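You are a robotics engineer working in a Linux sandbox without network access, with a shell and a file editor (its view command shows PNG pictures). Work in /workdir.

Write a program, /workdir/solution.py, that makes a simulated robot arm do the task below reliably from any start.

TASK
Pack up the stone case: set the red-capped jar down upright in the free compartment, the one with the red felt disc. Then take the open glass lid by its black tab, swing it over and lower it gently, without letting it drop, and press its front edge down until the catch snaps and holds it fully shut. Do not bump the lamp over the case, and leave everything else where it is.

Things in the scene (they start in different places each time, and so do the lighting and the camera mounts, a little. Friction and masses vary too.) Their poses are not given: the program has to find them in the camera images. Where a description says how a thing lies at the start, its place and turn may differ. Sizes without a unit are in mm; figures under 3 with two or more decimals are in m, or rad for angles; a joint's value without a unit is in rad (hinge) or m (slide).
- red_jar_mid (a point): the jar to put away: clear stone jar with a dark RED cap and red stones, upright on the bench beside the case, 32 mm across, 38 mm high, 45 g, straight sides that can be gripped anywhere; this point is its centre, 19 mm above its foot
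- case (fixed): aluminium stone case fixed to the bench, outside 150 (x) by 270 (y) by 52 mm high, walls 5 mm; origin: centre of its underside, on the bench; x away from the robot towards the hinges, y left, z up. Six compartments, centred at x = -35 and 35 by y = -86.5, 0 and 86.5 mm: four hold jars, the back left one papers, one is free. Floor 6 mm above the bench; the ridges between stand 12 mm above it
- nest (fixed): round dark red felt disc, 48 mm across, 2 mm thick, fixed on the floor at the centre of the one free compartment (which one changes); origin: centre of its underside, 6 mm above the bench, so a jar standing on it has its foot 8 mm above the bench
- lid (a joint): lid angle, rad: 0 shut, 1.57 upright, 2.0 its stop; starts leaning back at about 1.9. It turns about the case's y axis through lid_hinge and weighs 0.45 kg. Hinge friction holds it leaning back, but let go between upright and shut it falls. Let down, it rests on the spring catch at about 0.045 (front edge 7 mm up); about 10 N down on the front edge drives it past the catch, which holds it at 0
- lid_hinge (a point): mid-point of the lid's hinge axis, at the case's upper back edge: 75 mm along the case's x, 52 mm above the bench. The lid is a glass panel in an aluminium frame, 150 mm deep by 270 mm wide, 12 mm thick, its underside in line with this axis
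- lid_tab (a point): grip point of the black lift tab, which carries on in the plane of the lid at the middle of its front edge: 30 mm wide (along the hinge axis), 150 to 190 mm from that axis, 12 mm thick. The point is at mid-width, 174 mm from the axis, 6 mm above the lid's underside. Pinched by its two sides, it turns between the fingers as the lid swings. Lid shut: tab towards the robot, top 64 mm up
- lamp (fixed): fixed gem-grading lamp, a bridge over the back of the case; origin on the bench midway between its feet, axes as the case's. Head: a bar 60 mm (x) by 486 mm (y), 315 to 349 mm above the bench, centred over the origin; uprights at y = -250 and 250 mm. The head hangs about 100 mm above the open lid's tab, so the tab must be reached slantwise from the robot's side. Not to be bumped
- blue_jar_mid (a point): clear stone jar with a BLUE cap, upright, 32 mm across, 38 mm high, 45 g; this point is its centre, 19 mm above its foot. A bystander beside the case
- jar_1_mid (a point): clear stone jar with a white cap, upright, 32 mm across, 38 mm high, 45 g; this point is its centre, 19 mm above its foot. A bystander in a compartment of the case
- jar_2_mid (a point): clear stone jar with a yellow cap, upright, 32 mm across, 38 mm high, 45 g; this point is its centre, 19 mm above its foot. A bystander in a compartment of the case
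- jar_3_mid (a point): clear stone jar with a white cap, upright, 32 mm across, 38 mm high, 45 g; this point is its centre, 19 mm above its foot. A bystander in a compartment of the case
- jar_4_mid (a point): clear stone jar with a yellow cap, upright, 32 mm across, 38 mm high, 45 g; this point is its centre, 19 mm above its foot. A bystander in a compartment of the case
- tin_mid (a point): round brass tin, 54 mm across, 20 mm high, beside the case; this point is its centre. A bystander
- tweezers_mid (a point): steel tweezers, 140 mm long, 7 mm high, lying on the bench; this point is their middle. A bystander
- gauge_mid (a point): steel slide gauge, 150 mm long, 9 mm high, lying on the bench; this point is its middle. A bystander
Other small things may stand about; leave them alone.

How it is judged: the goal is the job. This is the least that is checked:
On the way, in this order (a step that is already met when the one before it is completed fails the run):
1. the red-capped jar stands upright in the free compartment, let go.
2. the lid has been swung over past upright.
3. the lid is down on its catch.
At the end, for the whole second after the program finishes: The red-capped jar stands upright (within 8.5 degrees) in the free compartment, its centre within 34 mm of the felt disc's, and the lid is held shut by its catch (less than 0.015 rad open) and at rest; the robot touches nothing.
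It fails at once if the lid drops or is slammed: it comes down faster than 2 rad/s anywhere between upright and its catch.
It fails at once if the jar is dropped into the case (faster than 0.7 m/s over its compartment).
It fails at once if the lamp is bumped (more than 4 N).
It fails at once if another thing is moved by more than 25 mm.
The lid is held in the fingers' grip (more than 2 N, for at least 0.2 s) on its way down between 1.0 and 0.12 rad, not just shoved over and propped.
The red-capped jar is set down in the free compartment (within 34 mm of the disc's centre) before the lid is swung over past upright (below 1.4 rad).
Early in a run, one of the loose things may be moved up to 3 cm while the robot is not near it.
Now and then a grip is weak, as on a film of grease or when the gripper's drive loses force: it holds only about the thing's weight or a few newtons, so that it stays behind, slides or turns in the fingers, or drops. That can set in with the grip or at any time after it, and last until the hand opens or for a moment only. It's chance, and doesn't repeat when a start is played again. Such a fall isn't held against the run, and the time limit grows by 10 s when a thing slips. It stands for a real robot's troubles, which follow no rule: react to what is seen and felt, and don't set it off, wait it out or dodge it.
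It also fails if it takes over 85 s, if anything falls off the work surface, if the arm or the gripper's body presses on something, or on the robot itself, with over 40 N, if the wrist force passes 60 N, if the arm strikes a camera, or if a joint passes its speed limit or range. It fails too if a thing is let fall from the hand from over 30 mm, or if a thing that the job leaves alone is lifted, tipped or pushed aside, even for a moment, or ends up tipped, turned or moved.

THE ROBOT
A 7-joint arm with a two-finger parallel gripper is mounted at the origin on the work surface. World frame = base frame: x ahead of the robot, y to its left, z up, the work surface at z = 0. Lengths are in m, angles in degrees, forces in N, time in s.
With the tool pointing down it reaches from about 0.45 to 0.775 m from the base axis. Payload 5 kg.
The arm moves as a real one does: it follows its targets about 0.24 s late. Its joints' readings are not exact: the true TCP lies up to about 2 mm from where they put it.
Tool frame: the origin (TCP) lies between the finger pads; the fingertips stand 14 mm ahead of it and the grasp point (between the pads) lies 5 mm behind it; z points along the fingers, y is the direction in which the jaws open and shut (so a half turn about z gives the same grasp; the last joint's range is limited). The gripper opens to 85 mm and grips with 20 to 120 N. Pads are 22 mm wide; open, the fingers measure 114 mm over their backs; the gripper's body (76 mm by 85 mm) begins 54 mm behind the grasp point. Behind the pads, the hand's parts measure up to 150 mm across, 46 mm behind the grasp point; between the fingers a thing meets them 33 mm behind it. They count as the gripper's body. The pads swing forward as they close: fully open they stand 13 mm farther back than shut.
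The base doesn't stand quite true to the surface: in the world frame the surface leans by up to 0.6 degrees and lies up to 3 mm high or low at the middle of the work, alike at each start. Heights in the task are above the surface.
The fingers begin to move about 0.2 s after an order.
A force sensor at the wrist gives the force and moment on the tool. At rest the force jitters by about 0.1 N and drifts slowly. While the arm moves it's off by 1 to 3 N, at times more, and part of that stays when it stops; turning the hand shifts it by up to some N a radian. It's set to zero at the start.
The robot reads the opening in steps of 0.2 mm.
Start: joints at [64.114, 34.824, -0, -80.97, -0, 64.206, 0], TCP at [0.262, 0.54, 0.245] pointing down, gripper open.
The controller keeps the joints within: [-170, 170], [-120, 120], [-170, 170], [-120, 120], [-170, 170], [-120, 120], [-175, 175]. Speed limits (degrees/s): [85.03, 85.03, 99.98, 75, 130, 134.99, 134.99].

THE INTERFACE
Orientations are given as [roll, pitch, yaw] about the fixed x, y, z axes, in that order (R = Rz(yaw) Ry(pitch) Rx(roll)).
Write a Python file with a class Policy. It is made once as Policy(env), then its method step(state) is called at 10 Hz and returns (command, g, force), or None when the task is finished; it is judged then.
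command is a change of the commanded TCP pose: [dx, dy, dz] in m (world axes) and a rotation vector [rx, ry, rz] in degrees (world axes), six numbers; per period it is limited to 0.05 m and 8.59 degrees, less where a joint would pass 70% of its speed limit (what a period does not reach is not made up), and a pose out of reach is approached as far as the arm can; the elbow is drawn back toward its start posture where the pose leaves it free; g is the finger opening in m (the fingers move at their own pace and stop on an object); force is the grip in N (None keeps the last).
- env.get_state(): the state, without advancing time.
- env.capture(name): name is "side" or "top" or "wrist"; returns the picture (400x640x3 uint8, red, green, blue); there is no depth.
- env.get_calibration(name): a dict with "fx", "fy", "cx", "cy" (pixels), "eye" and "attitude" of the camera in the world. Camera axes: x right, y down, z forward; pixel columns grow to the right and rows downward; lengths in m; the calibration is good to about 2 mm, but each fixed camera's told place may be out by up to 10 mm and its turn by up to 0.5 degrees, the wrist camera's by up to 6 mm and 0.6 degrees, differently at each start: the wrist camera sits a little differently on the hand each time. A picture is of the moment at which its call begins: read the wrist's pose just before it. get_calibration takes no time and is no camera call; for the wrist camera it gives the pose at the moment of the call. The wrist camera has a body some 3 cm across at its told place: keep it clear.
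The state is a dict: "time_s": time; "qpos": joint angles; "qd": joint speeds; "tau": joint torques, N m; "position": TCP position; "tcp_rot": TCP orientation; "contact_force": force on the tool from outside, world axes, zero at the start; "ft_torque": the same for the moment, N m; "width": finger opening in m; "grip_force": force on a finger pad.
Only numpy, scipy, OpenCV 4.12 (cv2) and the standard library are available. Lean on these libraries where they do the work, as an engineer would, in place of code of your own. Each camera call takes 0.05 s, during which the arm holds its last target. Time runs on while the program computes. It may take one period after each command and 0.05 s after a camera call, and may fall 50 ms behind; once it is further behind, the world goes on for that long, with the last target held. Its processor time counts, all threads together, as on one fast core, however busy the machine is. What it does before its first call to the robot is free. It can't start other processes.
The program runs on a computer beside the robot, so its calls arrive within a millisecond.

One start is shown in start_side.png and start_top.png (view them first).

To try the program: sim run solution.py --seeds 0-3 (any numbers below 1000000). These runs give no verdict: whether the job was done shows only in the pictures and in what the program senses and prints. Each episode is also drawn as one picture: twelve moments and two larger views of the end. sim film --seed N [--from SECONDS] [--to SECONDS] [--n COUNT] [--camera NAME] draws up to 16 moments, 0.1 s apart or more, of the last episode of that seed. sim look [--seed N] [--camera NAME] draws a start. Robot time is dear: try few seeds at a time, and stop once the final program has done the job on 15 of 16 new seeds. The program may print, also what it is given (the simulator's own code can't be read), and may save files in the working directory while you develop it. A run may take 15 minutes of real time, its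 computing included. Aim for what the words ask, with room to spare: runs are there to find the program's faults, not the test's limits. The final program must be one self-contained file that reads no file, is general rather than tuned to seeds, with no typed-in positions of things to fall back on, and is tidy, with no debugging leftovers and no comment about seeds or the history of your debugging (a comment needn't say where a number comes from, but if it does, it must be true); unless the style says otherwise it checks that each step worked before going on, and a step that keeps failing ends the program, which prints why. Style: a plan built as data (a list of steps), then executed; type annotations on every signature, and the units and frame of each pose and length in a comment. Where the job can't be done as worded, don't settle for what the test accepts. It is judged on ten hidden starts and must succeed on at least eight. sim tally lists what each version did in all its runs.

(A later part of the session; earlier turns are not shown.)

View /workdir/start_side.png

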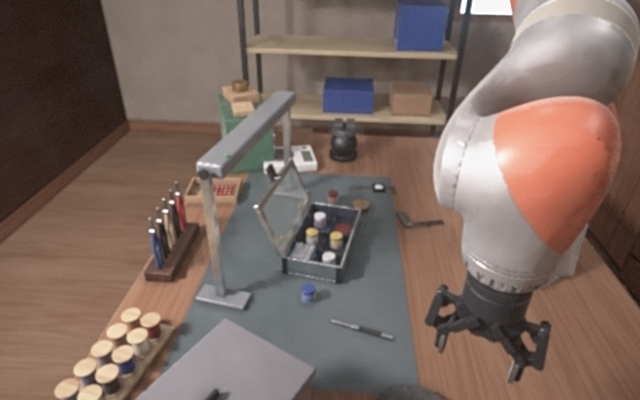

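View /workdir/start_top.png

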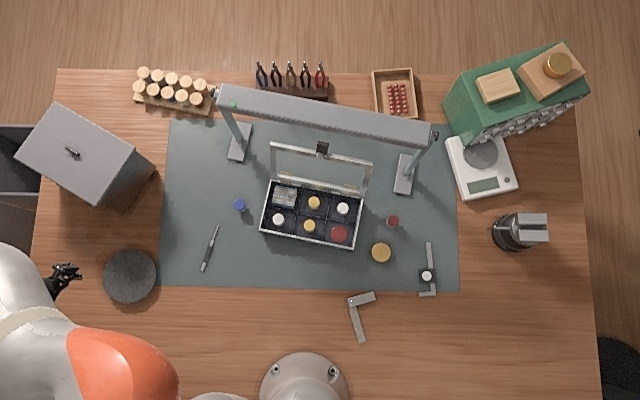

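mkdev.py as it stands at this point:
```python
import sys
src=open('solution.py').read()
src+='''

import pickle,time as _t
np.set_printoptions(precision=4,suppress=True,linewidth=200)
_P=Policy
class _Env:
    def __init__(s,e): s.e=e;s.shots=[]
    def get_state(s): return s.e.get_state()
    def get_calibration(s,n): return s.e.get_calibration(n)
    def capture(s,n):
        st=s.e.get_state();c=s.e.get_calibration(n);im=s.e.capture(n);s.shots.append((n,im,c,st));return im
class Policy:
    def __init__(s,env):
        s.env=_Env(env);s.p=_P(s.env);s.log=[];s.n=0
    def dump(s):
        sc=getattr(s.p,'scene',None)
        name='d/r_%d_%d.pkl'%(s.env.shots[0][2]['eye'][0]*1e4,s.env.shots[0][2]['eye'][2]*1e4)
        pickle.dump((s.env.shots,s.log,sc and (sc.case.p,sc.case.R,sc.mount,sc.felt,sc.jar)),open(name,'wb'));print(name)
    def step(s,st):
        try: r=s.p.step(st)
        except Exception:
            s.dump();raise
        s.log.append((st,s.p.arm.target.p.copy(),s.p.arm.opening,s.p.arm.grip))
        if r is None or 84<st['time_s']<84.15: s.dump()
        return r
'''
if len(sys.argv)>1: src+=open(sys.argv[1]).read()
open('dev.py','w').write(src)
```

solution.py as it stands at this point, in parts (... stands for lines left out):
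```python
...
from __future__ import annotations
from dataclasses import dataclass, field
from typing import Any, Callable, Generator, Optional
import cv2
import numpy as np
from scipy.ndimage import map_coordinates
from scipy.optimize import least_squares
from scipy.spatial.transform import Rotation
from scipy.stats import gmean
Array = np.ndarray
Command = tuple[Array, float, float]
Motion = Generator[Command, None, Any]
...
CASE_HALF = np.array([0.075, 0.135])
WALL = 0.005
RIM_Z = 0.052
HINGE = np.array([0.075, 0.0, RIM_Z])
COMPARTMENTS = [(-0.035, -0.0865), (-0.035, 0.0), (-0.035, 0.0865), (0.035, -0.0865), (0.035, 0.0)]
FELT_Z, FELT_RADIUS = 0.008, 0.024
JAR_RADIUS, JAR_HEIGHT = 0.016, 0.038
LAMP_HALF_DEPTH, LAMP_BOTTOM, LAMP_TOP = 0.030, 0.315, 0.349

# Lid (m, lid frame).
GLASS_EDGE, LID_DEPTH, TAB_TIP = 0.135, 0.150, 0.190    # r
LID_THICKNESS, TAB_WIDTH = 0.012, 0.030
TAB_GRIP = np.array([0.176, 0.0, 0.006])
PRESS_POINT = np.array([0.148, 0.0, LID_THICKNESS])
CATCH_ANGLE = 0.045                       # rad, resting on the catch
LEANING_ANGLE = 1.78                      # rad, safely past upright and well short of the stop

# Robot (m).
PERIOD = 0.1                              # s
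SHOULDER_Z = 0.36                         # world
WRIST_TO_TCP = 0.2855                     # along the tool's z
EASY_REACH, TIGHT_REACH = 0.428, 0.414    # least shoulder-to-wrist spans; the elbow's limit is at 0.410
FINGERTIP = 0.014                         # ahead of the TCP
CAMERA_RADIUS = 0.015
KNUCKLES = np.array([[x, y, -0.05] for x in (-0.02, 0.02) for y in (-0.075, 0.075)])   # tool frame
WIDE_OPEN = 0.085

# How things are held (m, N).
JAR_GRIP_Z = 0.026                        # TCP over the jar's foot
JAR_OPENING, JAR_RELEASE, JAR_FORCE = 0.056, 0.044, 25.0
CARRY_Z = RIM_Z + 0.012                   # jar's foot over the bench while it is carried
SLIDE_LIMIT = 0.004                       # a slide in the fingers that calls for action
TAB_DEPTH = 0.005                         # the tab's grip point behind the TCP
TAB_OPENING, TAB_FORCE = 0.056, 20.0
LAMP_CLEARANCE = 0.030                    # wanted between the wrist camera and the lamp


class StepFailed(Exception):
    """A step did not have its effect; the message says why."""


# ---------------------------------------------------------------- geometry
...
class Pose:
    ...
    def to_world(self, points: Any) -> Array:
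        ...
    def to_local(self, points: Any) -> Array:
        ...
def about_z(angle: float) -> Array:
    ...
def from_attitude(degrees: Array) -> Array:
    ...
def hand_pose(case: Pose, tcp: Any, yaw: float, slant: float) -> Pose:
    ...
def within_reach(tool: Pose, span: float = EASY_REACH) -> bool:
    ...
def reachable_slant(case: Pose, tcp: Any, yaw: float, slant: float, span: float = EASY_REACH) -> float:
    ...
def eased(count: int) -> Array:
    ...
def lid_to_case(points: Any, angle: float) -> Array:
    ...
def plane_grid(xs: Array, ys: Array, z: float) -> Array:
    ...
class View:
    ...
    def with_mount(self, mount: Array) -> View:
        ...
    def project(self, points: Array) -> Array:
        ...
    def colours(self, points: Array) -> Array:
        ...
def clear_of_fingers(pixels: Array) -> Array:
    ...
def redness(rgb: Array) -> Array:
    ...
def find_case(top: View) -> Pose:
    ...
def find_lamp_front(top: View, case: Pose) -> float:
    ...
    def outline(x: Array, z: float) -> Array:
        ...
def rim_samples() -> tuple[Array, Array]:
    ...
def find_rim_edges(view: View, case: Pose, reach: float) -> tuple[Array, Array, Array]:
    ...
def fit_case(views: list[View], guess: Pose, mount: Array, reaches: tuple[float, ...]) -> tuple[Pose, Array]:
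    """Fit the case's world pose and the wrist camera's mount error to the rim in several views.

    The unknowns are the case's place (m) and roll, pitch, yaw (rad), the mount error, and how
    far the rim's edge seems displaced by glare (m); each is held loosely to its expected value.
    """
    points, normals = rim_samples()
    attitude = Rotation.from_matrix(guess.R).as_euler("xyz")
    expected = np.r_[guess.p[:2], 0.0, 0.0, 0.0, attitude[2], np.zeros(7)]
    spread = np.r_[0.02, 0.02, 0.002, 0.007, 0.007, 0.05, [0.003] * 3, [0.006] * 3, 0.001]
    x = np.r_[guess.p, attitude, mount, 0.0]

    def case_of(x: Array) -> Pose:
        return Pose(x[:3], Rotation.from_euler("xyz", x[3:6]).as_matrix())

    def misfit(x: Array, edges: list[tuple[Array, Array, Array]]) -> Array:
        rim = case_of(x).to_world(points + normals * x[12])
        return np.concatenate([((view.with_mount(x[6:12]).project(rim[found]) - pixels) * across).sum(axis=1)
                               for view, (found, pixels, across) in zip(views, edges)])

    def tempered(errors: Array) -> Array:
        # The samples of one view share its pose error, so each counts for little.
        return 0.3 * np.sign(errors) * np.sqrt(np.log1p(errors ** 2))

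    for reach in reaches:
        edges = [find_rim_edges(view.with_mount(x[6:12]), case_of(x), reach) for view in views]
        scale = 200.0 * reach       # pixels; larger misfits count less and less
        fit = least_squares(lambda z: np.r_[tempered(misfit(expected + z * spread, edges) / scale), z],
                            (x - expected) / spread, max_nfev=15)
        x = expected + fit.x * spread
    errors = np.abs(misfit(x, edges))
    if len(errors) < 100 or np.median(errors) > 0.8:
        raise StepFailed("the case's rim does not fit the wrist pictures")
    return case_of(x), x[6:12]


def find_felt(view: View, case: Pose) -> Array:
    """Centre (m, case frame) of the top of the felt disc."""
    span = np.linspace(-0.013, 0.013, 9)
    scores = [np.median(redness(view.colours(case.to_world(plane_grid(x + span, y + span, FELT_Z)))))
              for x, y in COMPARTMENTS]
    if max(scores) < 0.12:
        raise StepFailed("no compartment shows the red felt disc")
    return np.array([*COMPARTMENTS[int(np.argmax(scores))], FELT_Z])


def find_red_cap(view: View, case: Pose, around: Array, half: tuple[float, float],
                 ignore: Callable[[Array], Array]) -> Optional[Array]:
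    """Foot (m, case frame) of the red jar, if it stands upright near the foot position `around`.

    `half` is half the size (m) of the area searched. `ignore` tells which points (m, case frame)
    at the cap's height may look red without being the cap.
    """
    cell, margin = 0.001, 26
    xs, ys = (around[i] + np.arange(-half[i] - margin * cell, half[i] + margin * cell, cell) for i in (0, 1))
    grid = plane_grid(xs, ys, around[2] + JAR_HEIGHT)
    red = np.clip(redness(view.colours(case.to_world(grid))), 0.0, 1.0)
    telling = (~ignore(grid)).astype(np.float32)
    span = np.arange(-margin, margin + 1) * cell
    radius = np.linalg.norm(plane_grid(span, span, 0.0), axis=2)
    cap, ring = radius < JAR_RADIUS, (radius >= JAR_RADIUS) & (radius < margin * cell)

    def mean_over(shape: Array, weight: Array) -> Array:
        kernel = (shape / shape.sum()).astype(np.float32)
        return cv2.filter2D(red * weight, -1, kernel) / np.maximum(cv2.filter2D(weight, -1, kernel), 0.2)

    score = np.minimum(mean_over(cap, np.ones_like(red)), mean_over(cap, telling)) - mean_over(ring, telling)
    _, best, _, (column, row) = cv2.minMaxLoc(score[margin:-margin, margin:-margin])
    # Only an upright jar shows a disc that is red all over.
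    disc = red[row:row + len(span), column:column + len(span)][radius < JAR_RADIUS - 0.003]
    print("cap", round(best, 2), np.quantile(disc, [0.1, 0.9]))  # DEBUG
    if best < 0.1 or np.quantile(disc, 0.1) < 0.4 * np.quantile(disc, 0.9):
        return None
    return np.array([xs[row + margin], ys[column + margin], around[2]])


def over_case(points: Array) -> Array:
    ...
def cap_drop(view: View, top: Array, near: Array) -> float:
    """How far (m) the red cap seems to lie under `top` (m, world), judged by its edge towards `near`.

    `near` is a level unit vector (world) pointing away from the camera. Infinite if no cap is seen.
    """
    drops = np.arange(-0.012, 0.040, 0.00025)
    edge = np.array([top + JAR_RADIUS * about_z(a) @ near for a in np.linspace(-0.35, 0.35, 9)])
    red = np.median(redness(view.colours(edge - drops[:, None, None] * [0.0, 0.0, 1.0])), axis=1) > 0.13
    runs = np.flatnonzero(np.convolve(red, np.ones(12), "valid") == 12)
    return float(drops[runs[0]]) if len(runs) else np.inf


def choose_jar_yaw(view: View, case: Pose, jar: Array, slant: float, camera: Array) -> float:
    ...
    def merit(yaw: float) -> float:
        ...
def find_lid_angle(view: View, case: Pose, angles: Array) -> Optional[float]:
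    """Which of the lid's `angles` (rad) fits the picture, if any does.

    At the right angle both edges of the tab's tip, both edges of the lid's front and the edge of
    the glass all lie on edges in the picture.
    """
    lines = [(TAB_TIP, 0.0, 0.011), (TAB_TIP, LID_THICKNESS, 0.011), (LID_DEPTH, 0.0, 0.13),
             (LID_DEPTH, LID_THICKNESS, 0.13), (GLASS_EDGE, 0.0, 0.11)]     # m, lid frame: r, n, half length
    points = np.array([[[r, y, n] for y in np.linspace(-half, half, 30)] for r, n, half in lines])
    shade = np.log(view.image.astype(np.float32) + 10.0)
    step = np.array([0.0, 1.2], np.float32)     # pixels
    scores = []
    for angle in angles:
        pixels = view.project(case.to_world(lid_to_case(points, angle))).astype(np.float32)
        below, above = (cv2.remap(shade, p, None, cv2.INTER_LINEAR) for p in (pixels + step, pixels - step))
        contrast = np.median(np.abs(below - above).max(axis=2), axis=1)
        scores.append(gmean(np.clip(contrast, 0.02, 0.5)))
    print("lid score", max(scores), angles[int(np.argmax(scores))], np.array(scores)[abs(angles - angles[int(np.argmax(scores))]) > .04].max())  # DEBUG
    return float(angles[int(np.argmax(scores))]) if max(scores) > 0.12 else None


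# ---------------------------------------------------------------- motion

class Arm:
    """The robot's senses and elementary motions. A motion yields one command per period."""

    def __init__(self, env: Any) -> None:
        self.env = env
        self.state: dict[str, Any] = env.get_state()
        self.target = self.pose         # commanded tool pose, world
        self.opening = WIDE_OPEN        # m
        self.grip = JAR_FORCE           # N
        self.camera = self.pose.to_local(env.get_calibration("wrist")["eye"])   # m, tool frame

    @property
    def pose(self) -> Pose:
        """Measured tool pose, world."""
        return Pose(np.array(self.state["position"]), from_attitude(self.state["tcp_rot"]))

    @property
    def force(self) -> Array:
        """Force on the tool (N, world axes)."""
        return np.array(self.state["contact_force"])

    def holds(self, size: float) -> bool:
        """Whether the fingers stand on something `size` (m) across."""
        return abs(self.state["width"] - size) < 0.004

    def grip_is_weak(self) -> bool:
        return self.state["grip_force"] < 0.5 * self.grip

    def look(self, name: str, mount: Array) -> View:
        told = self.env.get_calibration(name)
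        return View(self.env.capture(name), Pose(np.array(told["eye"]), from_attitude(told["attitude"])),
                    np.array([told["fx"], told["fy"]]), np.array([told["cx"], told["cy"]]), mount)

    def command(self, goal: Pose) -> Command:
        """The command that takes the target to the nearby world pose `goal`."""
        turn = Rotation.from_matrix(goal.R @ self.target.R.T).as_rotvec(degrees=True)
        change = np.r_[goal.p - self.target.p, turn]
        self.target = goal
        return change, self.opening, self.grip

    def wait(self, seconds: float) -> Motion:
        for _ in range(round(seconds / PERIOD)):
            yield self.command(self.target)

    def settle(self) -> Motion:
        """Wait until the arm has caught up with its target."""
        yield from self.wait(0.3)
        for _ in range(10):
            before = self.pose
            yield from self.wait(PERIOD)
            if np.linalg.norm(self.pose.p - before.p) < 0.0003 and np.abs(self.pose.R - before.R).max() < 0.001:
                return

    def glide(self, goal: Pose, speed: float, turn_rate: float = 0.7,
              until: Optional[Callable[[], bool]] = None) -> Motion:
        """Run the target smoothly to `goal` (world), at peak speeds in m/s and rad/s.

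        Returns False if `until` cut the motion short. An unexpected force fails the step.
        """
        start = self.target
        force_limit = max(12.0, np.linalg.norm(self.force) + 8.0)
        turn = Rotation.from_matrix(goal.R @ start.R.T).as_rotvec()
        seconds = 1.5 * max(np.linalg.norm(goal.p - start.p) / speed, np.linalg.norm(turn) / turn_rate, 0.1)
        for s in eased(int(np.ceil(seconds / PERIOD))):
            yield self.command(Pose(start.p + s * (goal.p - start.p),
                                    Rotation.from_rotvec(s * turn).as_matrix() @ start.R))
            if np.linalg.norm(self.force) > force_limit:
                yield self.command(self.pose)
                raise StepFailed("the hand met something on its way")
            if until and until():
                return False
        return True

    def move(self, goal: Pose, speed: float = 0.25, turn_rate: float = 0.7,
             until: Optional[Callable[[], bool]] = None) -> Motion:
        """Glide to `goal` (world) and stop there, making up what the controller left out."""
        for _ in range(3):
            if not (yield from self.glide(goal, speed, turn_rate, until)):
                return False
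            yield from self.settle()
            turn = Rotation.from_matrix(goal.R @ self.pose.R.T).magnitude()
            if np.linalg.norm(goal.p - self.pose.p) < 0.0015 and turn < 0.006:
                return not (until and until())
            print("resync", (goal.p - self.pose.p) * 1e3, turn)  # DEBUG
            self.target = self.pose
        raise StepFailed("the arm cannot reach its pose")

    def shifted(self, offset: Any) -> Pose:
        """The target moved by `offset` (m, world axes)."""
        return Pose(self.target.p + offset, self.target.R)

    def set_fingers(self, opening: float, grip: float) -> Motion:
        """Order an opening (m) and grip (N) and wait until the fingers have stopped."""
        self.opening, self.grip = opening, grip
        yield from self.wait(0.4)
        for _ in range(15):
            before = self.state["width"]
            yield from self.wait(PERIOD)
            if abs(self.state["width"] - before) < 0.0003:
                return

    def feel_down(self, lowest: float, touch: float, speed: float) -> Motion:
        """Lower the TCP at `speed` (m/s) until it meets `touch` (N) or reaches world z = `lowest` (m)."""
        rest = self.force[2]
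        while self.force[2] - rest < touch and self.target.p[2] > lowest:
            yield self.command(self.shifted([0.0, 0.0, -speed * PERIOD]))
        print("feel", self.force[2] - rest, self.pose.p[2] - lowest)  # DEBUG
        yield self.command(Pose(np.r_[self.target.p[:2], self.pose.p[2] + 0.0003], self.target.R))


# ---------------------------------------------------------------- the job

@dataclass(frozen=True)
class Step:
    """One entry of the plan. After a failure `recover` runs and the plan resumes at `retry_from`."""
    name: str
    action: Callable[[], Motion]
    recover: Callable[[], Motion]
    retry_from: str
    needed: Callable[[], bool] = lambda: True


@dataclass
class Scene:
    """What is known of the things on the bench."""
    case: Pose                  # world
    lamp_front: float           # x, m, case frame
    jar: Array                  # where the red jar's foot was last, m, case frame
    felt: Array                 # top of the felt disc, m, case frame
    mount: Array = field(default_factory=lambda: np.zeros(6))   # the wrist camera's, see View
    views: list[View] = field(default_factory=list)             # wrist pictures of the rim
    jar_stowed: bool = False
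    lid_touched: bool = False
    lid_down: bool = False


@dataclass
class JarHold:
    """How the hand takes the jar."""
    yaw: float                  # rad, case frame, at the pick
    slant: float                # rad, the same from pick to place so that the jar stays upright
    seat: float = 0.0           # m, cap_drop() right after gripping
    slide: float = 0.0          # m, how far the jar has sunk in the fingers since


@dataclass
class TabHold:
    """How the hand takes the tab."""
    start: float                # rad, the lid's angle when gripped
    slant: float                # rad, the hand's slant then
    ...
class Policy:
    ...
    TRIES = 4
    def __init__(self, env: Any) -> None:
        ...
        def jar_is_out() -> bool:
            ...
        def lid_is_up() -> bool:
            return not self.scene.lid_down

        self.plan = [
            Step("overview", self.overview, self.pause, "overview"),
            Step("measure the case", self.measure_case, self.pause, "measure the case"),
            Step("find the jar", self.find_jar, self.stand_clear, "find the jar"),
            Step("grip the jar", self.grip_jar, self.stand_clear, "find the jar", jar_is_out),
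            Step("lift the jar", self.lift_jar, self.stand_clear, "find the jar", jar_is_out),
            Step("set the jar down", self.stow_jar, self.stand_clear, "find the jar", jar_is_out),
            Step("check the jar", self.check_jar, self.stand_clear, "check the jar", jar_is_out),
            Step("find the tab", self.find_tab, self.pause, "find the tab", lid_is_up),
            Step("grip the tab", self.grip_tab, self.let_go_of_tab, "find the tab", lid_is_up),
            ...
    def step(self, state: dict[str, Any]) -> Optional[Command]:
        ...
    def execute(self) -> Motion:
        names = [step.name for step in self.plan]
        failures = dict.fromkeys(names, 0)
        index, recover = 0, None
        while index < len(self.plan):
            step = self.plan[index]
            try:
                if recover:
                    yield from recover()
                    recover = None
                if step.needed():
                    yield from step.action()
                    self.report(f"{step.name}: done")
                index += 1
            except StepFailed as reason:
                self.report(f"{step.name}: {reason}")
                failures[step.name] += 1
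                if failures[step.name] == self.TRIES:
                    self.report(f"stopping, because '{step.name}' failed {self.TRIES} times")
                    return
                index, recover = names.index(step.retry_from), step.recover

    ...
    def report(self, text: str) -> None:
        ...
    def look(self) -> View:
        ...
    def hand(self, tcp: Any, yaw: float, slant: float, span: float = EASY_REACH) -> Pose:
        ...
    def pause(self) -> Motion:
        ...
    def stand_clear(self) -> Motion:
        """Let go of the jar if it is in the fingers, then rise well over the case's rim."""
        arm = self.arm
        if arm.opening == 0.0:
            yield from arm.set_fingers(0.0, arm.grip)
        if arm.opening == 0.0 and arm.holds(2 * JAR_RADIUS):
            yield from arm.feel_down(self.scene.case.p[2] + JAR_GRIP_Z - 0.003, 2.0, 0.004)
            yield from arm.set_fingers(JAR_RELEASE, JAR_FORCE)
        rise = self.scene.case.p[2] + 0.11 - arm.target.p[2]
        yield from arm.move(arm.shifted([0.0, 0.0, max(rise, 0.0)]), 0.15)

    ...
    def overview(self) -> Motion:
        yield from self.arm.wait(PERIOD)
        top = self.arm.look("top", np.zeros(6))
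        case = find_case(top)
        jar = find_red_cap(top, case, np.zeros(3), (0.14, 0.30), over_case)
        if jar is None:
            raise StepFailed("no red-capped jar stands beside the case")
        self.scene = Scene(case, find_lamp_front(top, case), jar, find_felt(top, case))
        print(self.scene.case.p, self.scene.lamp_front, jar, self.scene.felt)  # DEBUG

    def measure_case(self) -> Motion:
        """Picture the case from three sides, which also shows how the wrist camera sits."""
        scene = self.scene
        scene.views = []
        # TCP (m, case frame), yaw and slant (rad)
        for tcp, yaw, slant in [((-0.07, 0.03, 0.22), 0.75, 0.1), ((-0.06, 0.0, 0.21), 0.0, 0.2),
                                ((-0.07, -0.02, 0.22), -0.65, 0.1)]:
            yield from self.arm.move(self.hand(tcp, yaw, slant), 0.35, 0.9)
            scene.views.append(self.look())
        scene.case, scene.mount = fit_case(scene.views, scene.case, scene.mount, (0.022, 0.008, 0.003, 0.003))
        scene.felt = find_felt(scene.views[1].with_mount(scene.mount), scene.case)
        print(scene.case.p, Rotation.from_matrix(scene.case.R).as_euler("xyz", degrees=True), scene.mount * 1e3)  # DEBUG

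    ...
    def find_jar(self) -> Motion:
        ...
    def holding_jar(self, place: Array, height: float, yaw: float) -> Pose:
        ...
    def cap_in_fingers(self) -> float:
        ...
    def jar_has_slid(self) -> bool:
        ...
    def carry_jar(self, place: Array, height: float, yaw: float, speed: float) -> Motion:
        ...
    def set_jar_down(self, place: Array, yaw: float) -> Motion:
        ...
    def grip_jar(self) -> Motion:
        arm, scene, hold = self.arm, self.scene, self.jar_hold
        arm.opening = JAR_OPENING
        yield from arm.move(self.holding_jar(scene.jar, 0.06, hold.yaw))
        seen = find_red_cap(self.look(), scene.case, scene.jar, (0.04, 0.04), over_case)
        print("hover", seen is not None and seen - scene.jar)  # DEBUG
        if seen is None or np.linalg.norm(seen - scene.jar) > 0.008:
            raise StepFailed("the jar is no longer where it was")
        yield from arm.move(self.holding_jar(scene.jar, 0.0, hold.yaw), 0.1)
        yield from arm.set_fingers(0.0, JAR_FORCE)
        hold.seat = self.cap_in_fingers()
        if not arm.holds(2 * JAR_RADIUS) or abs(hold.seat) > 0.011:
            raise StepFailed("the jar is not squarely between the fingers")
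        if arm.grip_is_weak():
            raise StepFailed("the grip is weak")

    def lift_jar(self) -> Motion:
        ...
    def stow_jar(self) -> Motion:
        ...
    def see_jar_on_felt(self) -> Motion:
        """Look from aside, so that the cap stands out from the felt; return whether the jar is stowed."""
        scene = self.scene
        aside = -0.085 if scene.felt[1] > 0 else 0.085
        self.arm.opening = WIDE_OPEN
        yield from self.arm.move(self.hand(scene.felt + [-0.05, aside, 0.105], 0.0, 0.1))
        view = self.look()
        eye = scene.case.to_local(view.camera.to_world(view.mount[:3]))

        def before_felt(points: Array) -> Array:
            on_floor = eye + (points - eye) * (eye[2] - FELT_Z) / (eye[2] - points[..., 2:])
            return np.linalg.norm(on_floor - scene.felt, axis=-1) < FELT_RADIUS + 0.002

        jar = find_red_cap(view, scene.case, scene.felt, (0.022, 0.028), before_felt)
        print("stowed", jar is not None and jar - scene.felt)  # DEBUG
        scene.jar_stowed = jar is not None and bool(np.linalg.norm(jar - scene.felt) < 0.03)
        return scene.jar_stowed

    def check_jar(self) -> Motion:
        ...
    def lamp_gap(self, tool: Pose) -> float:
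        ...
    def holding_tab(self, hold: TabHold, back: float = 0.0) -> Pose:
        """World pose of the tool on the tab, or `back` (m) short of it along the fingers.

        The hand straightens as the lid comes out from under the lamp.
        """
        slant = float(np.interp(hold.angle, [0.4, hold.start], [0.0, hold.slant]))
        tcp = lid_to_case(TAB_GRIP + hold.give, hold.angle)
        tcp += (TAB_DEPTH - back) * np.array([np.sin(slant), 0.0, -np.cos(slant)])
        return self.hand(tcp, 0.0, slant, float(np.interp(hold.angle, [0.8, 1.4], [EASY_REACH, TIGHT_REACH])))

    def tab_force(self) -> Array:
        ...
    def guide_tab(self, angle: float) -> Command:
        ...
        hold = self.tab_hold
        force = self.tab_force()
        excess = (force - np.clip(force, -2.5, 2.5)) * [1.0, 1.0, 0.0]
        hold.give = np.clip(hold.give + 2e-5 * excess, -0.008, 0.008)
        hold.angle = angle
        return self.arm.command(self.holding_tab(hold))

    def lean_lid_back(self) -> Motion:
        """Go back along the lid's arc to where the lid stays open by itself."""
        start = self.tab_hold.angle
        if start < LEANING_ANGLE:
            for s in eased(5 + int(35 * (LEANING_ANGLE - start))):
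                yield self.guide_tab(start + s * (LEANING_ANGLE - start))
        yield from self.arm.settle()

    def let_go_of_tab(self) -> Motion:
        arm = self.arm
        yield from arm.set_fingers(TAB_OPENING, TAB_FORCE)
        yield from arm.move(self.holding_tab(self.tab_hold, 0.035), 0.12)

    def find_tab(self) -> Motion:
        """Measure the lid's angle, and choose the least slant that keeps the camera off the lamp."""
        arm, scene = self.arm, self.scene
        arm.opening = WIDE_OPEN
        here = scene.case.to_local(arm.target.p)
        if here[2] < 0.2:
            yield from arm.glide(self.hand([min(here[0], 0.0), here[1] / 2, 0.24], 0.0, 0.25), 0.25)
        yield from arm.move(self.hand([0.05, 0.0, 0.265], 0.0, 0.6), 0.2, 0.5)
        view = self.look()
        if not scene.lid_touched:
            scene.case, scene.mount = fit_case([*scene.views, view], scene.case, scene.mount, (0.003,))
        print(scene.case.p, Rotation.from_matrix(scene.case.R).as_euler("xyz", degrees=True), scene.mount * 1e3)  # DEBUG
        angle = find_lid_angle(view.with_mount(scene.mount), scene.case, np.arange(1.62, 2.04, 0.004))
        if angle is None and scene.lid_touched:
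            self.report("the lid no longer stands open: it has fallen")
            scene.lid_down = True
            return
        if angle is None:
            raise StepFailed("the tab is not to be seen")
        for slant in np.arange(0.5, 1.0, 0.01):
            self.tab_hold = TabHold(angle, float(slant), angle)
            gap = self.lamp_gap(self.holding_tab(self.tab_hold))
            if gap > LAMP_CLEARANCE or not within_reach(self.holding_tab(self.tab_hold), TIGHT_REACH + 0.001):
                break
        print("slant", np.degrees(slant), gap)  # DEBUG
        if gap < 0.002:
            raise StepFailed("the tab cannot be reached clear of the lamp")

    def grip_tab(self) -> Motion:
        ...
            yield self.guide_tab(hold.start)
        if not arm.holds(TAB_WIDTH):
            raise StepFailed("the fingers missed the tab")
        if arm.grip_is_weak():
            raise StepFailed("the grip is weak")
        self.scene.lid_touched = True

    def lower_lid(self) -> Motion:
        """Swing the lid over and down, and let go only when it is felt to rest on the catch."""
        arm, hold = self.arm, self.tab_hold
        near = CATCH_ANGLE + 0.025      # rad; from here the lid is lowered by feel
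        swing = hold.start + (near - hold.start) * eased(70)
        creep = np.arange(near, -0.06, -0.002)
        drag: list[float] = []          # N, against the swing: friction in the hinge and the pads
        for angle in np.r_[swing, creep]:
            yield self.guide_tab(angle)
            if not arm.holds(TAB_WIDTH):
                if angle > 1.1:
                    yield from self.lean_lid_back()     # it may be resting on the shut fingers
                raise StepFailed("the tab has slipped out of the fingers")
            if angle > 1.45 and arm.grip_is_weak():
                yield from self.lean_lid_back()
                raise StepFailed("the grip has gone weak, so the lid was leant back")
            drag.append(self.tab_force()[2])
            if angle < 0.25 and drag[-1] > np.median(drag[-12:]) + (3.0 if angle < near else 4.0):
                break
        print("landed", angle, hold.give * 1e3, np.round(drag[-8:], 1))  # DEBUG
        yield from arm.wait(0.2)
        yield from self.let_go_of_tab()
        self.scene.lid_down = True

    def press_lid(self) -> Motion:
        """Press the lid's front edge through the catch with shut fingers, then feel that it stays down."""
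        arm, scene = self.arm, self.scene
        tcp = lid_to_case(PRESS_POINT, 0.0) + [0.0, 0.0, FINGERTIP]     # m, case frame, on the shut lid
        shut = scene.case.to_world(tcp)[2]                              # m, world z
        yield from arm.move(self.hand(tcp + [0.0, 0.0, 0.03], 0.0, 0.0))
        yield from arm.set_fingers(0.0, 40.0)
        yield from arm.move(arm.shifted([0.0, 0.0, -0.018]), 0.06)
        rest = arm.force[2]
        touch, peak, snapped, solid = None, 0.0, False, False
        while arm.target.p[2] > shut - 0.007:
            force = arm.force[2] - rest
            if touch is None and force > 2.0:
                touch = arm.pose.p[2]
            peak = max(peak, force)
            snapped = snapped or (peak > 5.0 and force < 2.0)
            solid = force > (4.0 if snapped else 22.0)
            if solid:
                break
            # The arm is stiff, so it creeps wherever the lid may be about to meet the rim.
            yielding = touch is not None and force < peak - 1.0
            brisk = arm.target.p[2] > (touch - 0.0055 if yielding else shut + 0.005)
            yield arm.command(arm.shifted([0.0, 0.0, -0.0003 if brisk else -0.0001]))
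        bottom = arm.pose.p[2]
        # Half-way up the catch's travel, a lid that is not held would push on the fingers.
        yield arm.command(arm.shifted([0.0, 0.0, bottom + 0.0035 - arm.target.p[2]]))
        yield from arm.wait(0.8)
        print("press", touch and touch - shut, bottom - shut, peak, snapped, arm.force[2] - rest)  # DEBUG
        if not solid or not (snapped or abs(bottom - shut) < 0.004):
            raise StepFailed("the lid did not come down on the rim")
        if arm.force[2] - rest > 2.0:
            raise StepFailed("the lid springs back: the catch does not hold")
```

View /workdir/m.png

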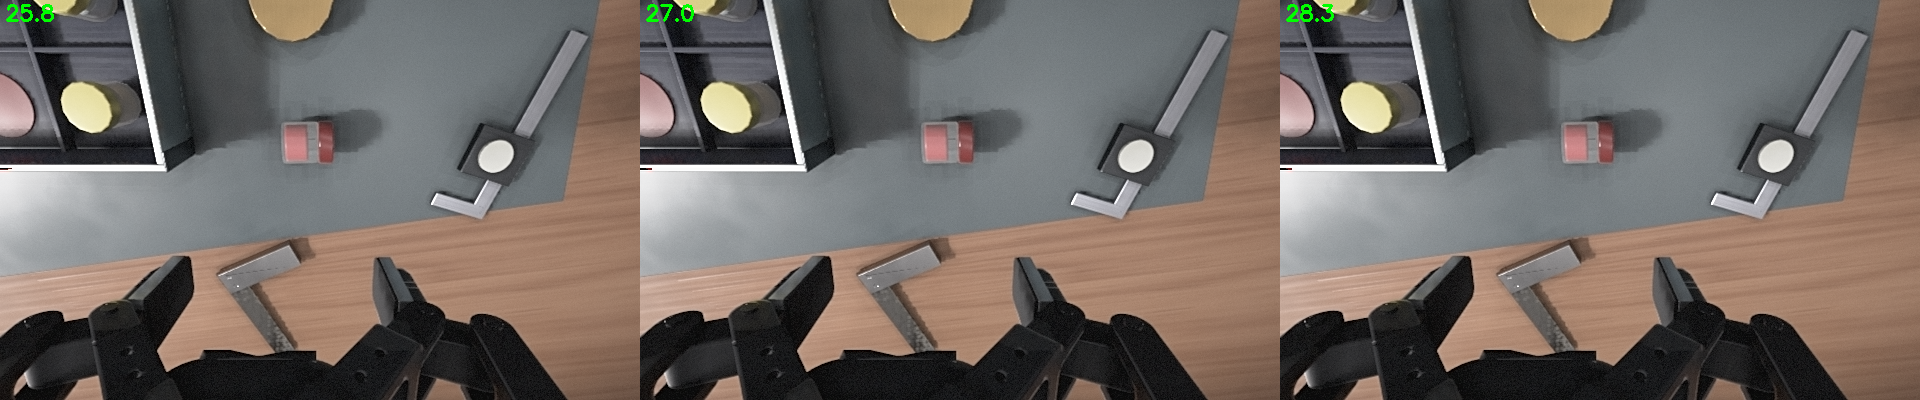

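```bash
cd /workdir; cp solution.py v3.py; python3 - <<'E'
s=open('solution.py').read()
s=''.join(l for l in s.splitlines(True) if '# DEBUG' not in l)
def sub(a,b):
    global s
    assert a in s,a
    s=s.replace(a,b)
sub('''def find_felt(view: View, case: Pose) -> Array:''','''def find_felt(views: list[View], case: Pose) -> Array:''')
sub('''    scores = [np.median(redness(view.colours(case.to_world(plane_grid(x + span, y + span, FELT_Z)))))
              for x, y in COMPARTMENTS]
    if max(scores) < 0.12:''','''    patches = [case.to_world(plane_grid(x + span, y + span, FELT_Z)) for x, y in COMPARTMENTS]
    scores = [max(np.median(redness(view.colours(patch))) for view in views) for patch in patches]
    if max(scores) < 0.07:''')
sub("find_felt(top, case)","find_felt([top], case)")
sub("find_felt(scene.views[1].with_mount(scene.mount), scene.case)","find_felt([view.with_mount(scene.mount) for view in scene.views], scene.case)")
sub("if best < 0.1 or","if best < 0.07 or");sub("axis=1) > 0.13","axis=1) > 0.1")
sub('''    for reach in reaches:
''','''    def cost(z: Array, edges: list[tuple[Array, Array, Array]], scale: float) -> Array:
        # Misfits over `scale` (pixels) count less and less. All count for little, because the
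        # samples of one view share its pose error.
        errors = misfit(expected + z * spread, edges) / scale
        return np.r_[0.3 * np.sign(errors) * np.sqrt(np.log1p(errors ** 2)), z]

    for reach in reaches:
''')
a=s.index("    def tempered");b=s.index("    def cost");s=s[:a]+s[b:]
a=s.index("        scale = 200.0");b=s.index("        x = expected + fit.x");s=s[:a]+"        fit = least_squares(cost, (x - expected) / spread, args=(edges, 200.0 * reach), max_nfev=15)\n"+s[b:]
sub("needed: Callable[[], bool] = lambda: True","needed: Optional[Callable[[], bool]] = None")
sub("if step.needed():","if step.needed is None or step.needed():")
sub("- 0.003, 2.0, 0.004)","- 0.003, 2.0, 0.003)")
sub('''        if not arm.holds(2 * JAR_RADIUS) or abs(hold.seat) > 0.011:
            raise StepFailed("the jar is not squarely between the fingers")
        if arm.grip_is_weak():
            raise StepFailed("the grip is weak")
''','''        square = arm.holds(2 * JAR_RADIUS) and abs(hold.seat) < 0.011
        if not square or arm.grip_is_weak():
            yield from arm.set_fingers(JAR_OPENING, JAR_FORCE)
            raise StepFailed("the grip is weak" if square else "the jar is not squarely between the fingers")
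''')
sub("self.holding_tab(self.tab_hold, 0.035), 0.12)","self.holding_tab(self.tab_hold, 0.045), 0.12)")
sub('''        scene.jar_stowed = jar is not None and bool(np.linalg.norm(jar - scene.felt) < 0.03)
''','''        offset = np.inf if jar is None else float(np.linalg.norm(jar - scene.felt))
        scene.jar_stowed = offset < 0.03
        if scene.jar_stowed:
            self.report(f"the jar stands {1000 * offset:.0f} mm from the felt's centre")
''')
sub('''        if gap < 0.002:''','''        self.report(f"the lid stands at {angle:.2f} rad; the camera will pass {1000 * gap:.0f} mm from the lamp")
        if gap < 0.002:''')
sub('''(3.0 if angle < near else 4.0):
                break
''','''(3.0 if angle < near else 4.0):
                self.report("the lid rests on the catch")
                break
        else:
            self.report("the hand is past the catch without feeling it: the tab has slid in the fingers")
''')
sub('''"""Swing the lid over and down, and let go only when it is felt to rest on the catch."""''','''"""Swing the lid over and down, and keep lowering until it rests on the catch."""''')
sub('''            raise StepFailed("the lid springs back: the catch does not hold")
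''','''            raise StepFailed("the lid springs back: the catch does not hold")
        self.report("the catch has snapped and holds the lid" if snapped else "the catch already holds the lid")
''')
open('solution.py','w').write(s)
E
sim run solution.py --seeds 100-105
```

```text
seed 100: ran (58.36 s, 0.31 s of it while the program computed)
  peaks (forces smoothed over 0.04 s; joint_speed as a share of its limit): {'wrist_N': 15.37, 'joint_speed': 0.56}
  printed:
      0.1 s  overview: done
      6.9 s  measure the case: done
      9.0 s  find the jar: done
     14.4 s  grip the jar: done
     16.0 s  lift the jar: done
     25.5 s  set the jar down: done
     26.8 s  the jar stands 1 mm from the felt's centre
     26.8 s  check the jar: done
     29.4 s  the lid stands at 1.92 rad; the camera will pass 30 mm from the lamp
     29.4 s  find the tab: done
     34.3 s  grip the tab: done
     44.2 s  the lid rests on the catch
     46.1 s  lower the lid: done
     55.6 s  the catch has snapped and holds the lid
     55.6 s  press the lid shut: done
     57.1 s  stand clear: done
seed 101: ran (54.78 s, 0.38 s of it while the program computed)
  peaks (forces smoothed over 0.04 s; joint_speed as a share of its limit): {'wrist_N': 23.01, 'joint_speed': 0.43}
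  printed:
      0.1 s  overview: done
      7.5 s  measure the case: done
      9.7 s  find the jar: done
     12.9 s  grip the jar: done
     14.5 s  lift the jar: done
     21.8 s  set the jar down: done
     23.1 s  the jar stands 1 mm from the felt's centre
     23.1 s  check the jar: done
     25.6 s  the lid stands at 1.96 rad; the camera will pass 31 mm from the lamp
     25.6 s  find the tab: done
     30.9 s  grip the tab: done
     41.0 s  the lid rests on the catch
     42.9 s  lower the lid: done
     52.0 s  the catch has snapped and holds the lid
     52.0 s  press the lid shut: done
     53.5 s  stand clear: done
seed 102: ran (54.26 s, 0.36 s of it while the program computed)
  peaks (forces smoothed over 0.04 s; joint_speed as a share of its limit): {'wrist_N': 20.73, 'joint_speed': 0.42}
  printed:
      0.1 s  overview: done
      7.4 s  measure the case: done
      9.6 s  find the jar: done
     12.8 s  grip the jar: done
     14.4 s  lift the jar: done
     22.6 s  set the jar down: done
     23.9 s  the jar stands 1 mm from the felt's centre
     23.9 s  check the jar: done
     26.2 s  the lid stands at 1.96 rad; the camera will pass 5 mm from the lamp
     26.2 s  find the tab: done
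     31.4 s  grip the tab: done
     41.5 s  the lid rests on the catch
     43.4 s  lower the lid: done
     51.6 s  the catch has snapped and holds the lid
     51.6 s  press the lid shut: done
     53.0 s  stand clear: done
seed 103: ran (55.55 s, 0.25 s of it while the program computed)
  peaks (forces smoothed over 0.04 s; joint_speed as a share of its limit): {'wrist_N': 19.51, 'joint_speed': 0.55}
  printed:
      0.1 s  overview: done
      7.4 s  measure the case: done
      9.6 s  find the jar: done
     12.8 s  grip the jar: done
     14.4 s  lift the jar: done
     22.2 s  set the jar down: done
     23.6 s  the jar stands 0 mm from the felt's centre
     23.6 s  check the jar: done
     26.5 s  the lid stands at 1.93 rad; the camera will pass 30 mm from the lamp
     26.5 s  find the tab: done
     31.4 s  grip the tab: done
     41.9 s  the lid rests on the catch
     43.8 s  lower the lid: done
     52.8 s  the catch has snapped and holds the lid
     52.8 s  press the lid shut: done
     54.2 s  stand clear: done
seed 104: ran (55.73 s, 0.33 s of it while the program computed)
  peaks (forces smoothed over 0.04 s; joint_speed as a share of its limit): {'wrist_N': 18.38, 'joint_speed': 0.55}
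  printed:
      0.1 s  overview: done
      7.3 s  measure the case: done
      9.5 s  find the jar: done
     12.8 s  grip the jar: done
     14.4 s  lift the jar: done
     22.3 s  set the jar down: done
     23.6 s  the jar stands 2 mm from the felt's centre
     23.6 s  check the jar: done
     26.4 s  the lid stands at 1.92 rad; the camera will pass 30 mm from the lamp
     26.4 s  find the tab: done
     31.3 s  grip the tab: done
     41.6 s  the lid rests on the catch
     43.5 s  lower the lid: done
     52.9 s  the catch has snapped and holds the lid
     52.9 s  press the lid shut: done
     54.4 s  stand clear: done
seed 105: ran (55.55 s, 0.25 s of it while the program computed)
  peaks (forces smoothed over 0.04 s; joint_speed as a share of its limit): {'wrist_N': 25.71, 'joint_speed': 0.5}
  printed:
      0.1 s  overview: done
      7.0 s  measure the case: done
      9.2 s  find the jar: done
     12.4 s  grip the jar: done
     14.1 s  lift the jar: done
     22.9 s  set the jar down: done
     24.2 s  the jar stands 2 mm from the felt's centre
     24.2 s  check the jar: done
     26.8 s  the lid stands at 1.92 rad; the camera will pass 30 mm from the lamp
     26.8 s  find the tab: done
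     31.9 s  grip the tab: done
     41.8 s  the lid rests on the catch
     43.6 s  lower the lid: done
     52.8 s  the catch has snapped and holds the lid
     52.8 s  press the lid shut: done
     54.2 s  stand clear: done
seed 100 drawn, picture: /workdir/pics/film_26_100.png
seed 101 drawn, picture: /workdir/pics/film_26_101.png
seed 102 drawn, picture: /workdir/pics/film_26_102.png
seed 103 drawn, picture: /workdir/pics/film_26_103.png
seed 104 drawn, picture: /workdir/pics/film_26_104.png
seed 105 drawn, picture: /workdir/pics/film_26_105.png
6 run
```

View /workdir/pics/film_26_102.png

```bash
cd /workdir; sim film --seed 102 --from 27 --to 35 --n 4 --camera side
```

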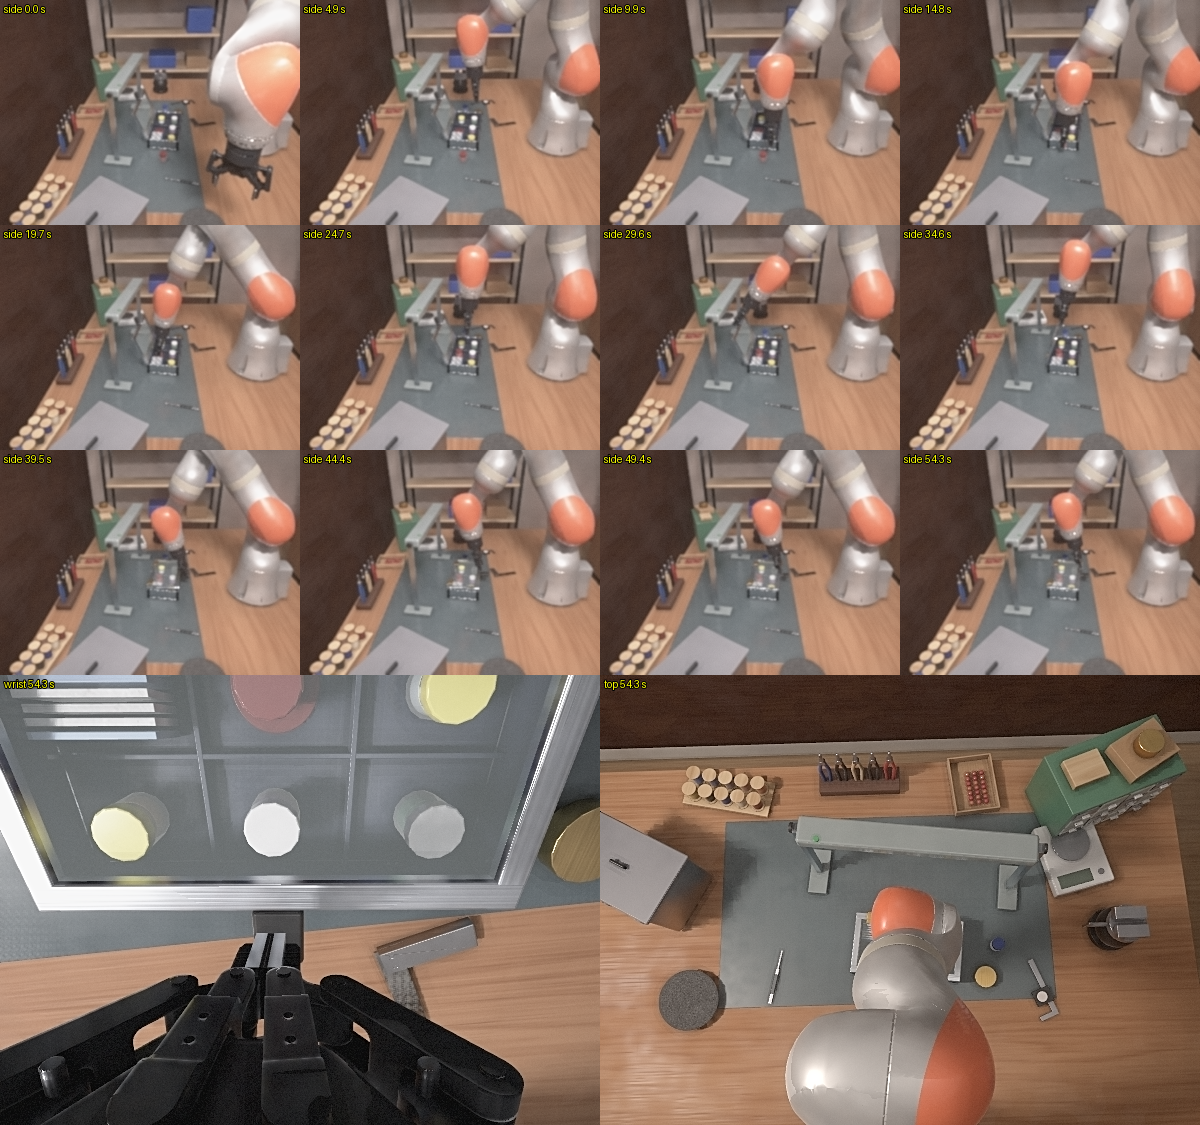

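```text
picture: /workdir/pics/part_0_102.png
```

```bash
cd /workdir; cat > t14.py <<'E'
import numpy as np,solution as S
cam=np.array([.0714,.0131,-.1276])
for cx in(.43,.44,.45,.46,.48):
  c=S.Pose(np.array([cx,0,0]),np.eye(3))
  for ang,r,d in[(1.97,.176,.005),(1.97,.183,.005),(1.97,.176,-.006),(1.97,.184,-.006),(1.97,.187,-.008),(1.86,.176,.005),(1.78,.176,.005)]:
    for sl in np.arange(1,0,-.002):
        t=S.hand_pose(c,S.lid_to_case([r,0,.006],ang)+d*np.array([np.sin(sl),0,-np.cos(sl)]),0,sl)
        if S.within_reach(t,.414):break
    x,_,z=c.to_local(t.to_world(cam));k=t.to_local(c.to_world([[.15,0,.315],[.15,0,.349]]))
    print(cx,ang,r,d,'slant %.1f cam %.0f %.0f gap %.1f'%(np.degrees(sl),x*1e3,z*1e3,1e3*(np.hypot(max(.15-x,0),max(z-.349,0))-.015)),'box gap %.1f'%(1e3*np.linalg.norm(np.maximum(abs(k[1]-cam)[[0,2]]-.015,0))),(k[:,[0,2]]*1e3).round().tolist())
E
python3 t14.py
```

```text
0.43 1.97 0.176 0.005 slant 37.7 cam 130 352 gap 4.9 box gap 0.0 [[64.0, -86.0], [85.0, -113.0]]
0.43 1.97 0.183 0.005 slant 38.5 cam 131 359 gap 6.1 box gap 4.3 [[59.0, -82.0], [80.0, -108.0]]
0.43 1.97 0.176 -0.006 slant 36.6 cam 127 362 gap 11.5 box gap 9.0 [[62.0, -76.0], [83.0, -104.0]]
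0.43 1.97 0.184 -0.006 slant 37.6 cam 127 369 gap 15.1 box gap 14.5 [[57.0, -71.0], [78.0, -98.0]]
0.43 1.97 0.187 -0.008 slant 37.8 cam 126 373 gap 18.5 box gap 18.3 [[55.0, -67.0], [75.0, -94.0]]
0.43 1.86 0.176 0.005 slant 34.0 cam 121 361 gap 15.8 box gap 10.7 [[70.0, -74.0], [89.0, -102.0]]
0.43 1.78 0.176 0.005 slant 31.4 cam 114 365 gap 23.8 box gap 18.4 [[76.0, -67.0], [93.0, -96.0]]
0.44 1.97 0.176 0.005 slant 40.0 cam 125 352 gap 10.3 box gap 4.1 [[67.0, -83.0], [89.0, -109.0]]
0.44 1.97 0.183 0.005 slant 40.8 cam 126 358 gap 10.9 box gap 7.6 [[62.0, -79.0], [84.0, -105.0]]
0.44 1.97 0.176 -0.006 slant 38.7 cam 121 361 gap 16.2 box gap 12.3 [[65.0, -74.0], [87.0, -100.0]]
0.44 1.97 0.184 -0.006 slant 39.8 cam 121 368 gap 19.0 box gap 17.5 [[60.0, -69.0], [81.0, -95.0]]
0.44 1.97 0.187 -0.008 slant 39.9 cam 121 372 gap 21.8 box gap 21.1 [[57.0, -65.0], [79.0, -92.0]]
0.44 1.86 0.176 0.005 slant 36.2 cam 116 360 gap 20.6 box gap 15.1 [[72.0, -71.0], [92.0, -99.0]]
0.44 1.78 0.176 0.005 slant 33.5 cam 109 365 gap 28.5 box gap 22.8 [[78.0, -64.0], [97.0, -92.0]]
0.45 1.97 0.176 0.005 slant 42.4 cam 119 351 gap 16.0 box gap 9.8 [[70.0, -80.0], [93.0, -106.0]]
0.45 1.97 0.183 0.005 slant 43.2 cam 120 357 gap 16.1 box gap 11.3 [[65.0, -77.0], [88.0, -101.0]]
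0.45 1.97 0.176 -0.006 slant 40.9 cam 115 360 gap 21.2 box gap 16.2 [[68.0, -71.0], [91.0, -97.0]]
0.45 1.97 0.184 -0.006 slant 41.9 cam 116 366 gap 23.3 box gap 20.7 [[63.0, -67.0], [85.0, -92.0]]
0.45 1.97 0.187 -0.008 slant 42.1 cam 115 370 gap 25.7 box gap 24.1 [[60.0, -63.0], [83.0, -88.0]]
0.45 1.86 0.176 0.005 slant 38.4 cam 111 359 gap 25.6 box gap 19.8 [[75.0, -68.0], [96.0, -95.0]]
0.45 1.78 0.176 0.005 slant 35.6 cam 104 364 gap 33.4 box gap 27.7 [[80.0, -61.0], [100.0, -88.0]]
0.46 1.97 0.176 0.005 slant 44.8 cam 113 349 gap 21.8 box gap 15.6 [[73.0, -77.0], [97.0, -102.0]]
0.46 1.97 0.183 0.005 slant 45.7 cam 114 355 gap 21.8 box gap 16.3 [[68.0, -74.0], [92.0, -97.0]]
0.46 1.97 0.176 -0.006 slant 43.2 cam 110 358 gap 26.5 box gap 21.0 [[71.0, -68.0], [95.0, -93.0]]
0.46 1.97 0.184 -0.006 slant 44.2 cam 110 365 gap 28.0 box gap 24.3 [[65.0, -64.0], [89.0, -88.0]]
0.46 1.97 0.187 -0.008 slant 44.3 cam 109 369 gap 30.1 box gap 27.5 [[63.0, -61.0], [87.0, -85.0]]
0.46 1.86 0.176 0.005 slant 40.7 cam 105 358 gap 30.8 box gap 25.0 [[77.0, -65.0], [99.0, -91.0]]
0.46 1.78 0.176 0.005 slant 37.8 cam 99 364 gap 38.4 box gap 32.5 [[82.0, -58.0], [103.0, -85.0]]
0.48 1.97 0.176 0.005 slant 50.3 cam 100 345 gap 34.8 box gap 28.7 [[80.0, -70.0], [106.0, -92.0]]
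0.48 1.97 0.183 0.005 slant 51.2 cam 101 351 gap 34.2 box gap 28.4 [[74.0, -67.0], [101.0, -88.0]]
0.48 1.97 0.176 -0.006 slant 48.2 cam 97 354 gap 38.4 box gap 32.6 [[78.0, -62.0], [103.0, -85.0]]
0.48 1.97 0.184 -0.006 slant 49.3 cam 97 360 gap 38.9 box gap 34.1 [[71.0, -58.0], [97.0, -80.0]]
0.48 1.97 0.187 -0.008 slant 49.3 cam 97 365 gap 40.2 box gap 36.1 [[68.0, -55.0], [94.0, -77.0]]
0.48 1.86 0.176 0.005 slant 45.6 cam 93 356 gap 42.1 box gap 36.2 [[82.0, -59.0], [106.0, -82.0]]
0.48 1.78 0.176 0.005 slant 42.4 cam 87 362 gap 48.8 box gap 42.9 [[86.0, -51.0], [109.0, -76.0]]
```

```bash
cd /workdir; python3 - <<'E'
s=open('solution.py').read()
def sub(a,b):
    global s
    assert a in s,a
    s=s.replace(a,b)
sub("TAB_GRIP = np.array([0.176, 0.0, 0.006])\n","")
sub('''TAB_DEPTH = 0.005                         # the tab's grip point behind the TCP
''','''FULL_GRIP, TIP_GRIP = (0.176, 0.005), (0.184, -0.006)    # a point on the tab: its r, its depth behind the TCP
''')
sub('''LAMP_CLEARANCE = 0.030                    # wanted between the wrist camera and the lamp
''','''LAMP_GAP_WANTED, LAMP_GAP_CRAMPED, LAMP_GAP_LEAST = 0.030, 0.020, 0.004    # wrist camera to lamp
''')
sub('''    start: float                # rad, the lid's angle when gripped
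''','''    grip: tuple[float, float]   # FULL_GRIP or TIP_GRIP
    start: float                # rad, the lid's angle when gripped
''')
sub('''        tcp = lid_to_case(TAB_GRIP + hold.give, hold.angle)
        tcp += (TAB_DEPTH - back)''','''        radius, depth = hold.grip
        tcp = lid_to_case(hold.give + [radius, 0.0, LID_THICKNESS / 2], hold.angle)
        tcp += (depth - back)''')
sub('''            return not self.scene.lid_down
''','''            return not self.scene.lid_down

        def tab_is_cramped() -> bool:
            return lid_is_up() and self.tab_hold.grip == TIP_GRIP
''')
sub('''            Step("grip the tab",''','''            Step("draw the lid forward", self.draw_lid_forward, self.let_go_of_tab, "find the tab", tab_is_cramped),
            Step("grip the tab",''')
a=s.index("    def lean_lid_back");b=s.index("    def let_go_of_tab")
s=s[:a]+'''    def swing_to(self, angle: float) -> Motion:
        """Go along the lid's arc to `angle` (rad) and stop there."""
        start = self.tab_hold.angle
        for s in eased(5 + int(35 * abs(angle - start))):
            yield self.guide_tab(start + s * (angle - start))
        yield from self.arm.settle()

    def plan_tab_hold(self, grip: tuple[float, float], angle: float) -> tuple[TabHold, float]:
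        """The least slanted hold at the lid's `angle` (rad) that clears the lamp, and its gap (m).

        Close to the robot the elbow's limit may end the search before the gap is as wanted.
        """
        for slant in np.arange(0.5, 1.0, 0.01):
            hold = TabHold(grip, angle, float(slant), angle)
            tool = self.holding_tab(hold)
            if self.lamp_gap(tool) > LAMP_GAP_WANTED or not within_reach(tool, TIGHT_REACH + 0.001):
                break
        return hold, self.lamp_gap(tool)

'''+s[b:]
sub('''                if angle > 1.1:
                    yield from self.lean_lid_back()     # it may be resting on the shut fingers
''','''                if angle > 1.1:     # the lid may be resting on the shut fingers
                    yield from self.swing_to(max(angle, LEANING_ANGLE))
''')
sub("self.lean_lid_back()","self.swing_to(max(angle, LEANING_ANGLE))")
sub('''"""Measure the lid's angle, and choose the least slant that keeps the camera off the lamp."""''','''"""Measure the lid's angle and decide how to take the tab."""''')
a=s.index("        for slant in np.arange(0.5, 1.0, 0.01):\n            self.tab_hold");b=s.index("        self.report(f\"the lid stands")
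s=s[:a]+'''        self.tab_hold, gap = self.plan_tab_hold(FULL_GRIP, angle)
        if gap < LAMP_GAP_CRAMPED and angle > LEANING_ANGLE + 0.06:
            self.tab_hold, gap = self.plan_tab_hold(TIP_GRIP, angle)
'''+s[b:]
sub("if gap < 0.002:","if gap < LAMP_GAP_LEAST:")
sub('''    def lower_lid(self)''','''    def draw_lid_forward(self) -> Motion:
        """Make room under the lamp for a full grip: move the lid by the tab's tip while it still leans back."""
        yield from self.grip_tab()
        yield from self.swing_to(LEANING_ANGLE)
        yield from self.let_go_of_tab()
        yield from self.find_tab()
        if self.tab_hold.grip == TIP_GRIP:
            raise StepFailed("the lid has stayed behind")

    def lower_lid(self)''')
open('solution.py','w').write(s)
E
python3 mkdev.py; sim run dev.py --seeds 102
```

```text
seed 102: ran (63.48 s, 0.33 s of it while the program computed)
  peaks (forces smoothed over 0.04 s; joint_speed as a share of its limit): {'wrist_N': 24.43, 'joint_speed': 0.42}
  printed:
      0.1 s  overview: done
      7.3 s  measure the case: done
      9.5 s  find the jar: done
     12.7 s  grip the jar: done
     14.3 s  lift the jar: done
     22.6 s  set the jar down: done
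     23.9 s  the jar stands 1 mm from the felt's centre
     23.9 s  check the jar: done
     26.3 s  the lid stands at 1.96 rad; the camera will pass 16 mm from the lamp
     26.3 s  find the tab: done
     36.0 s  the lid stands at 1.78 rad; the camera will pass 23 mm from the lamp
     36.0 s  draw the lid forward: done
     40.8 s  grip the tab: done
     50.8 s  the lid rests on the catch
     52.7 s  lower the lid: done
     60.8 s  the catch has snapped and holds the lid
     60.8 s  press the lid shut: done
     62.2 s  stand clear: done
    d/r_2917_12966.pkl
seed 102 drawn, picture: /workdir/pics/film_27_102.png
1 run
```

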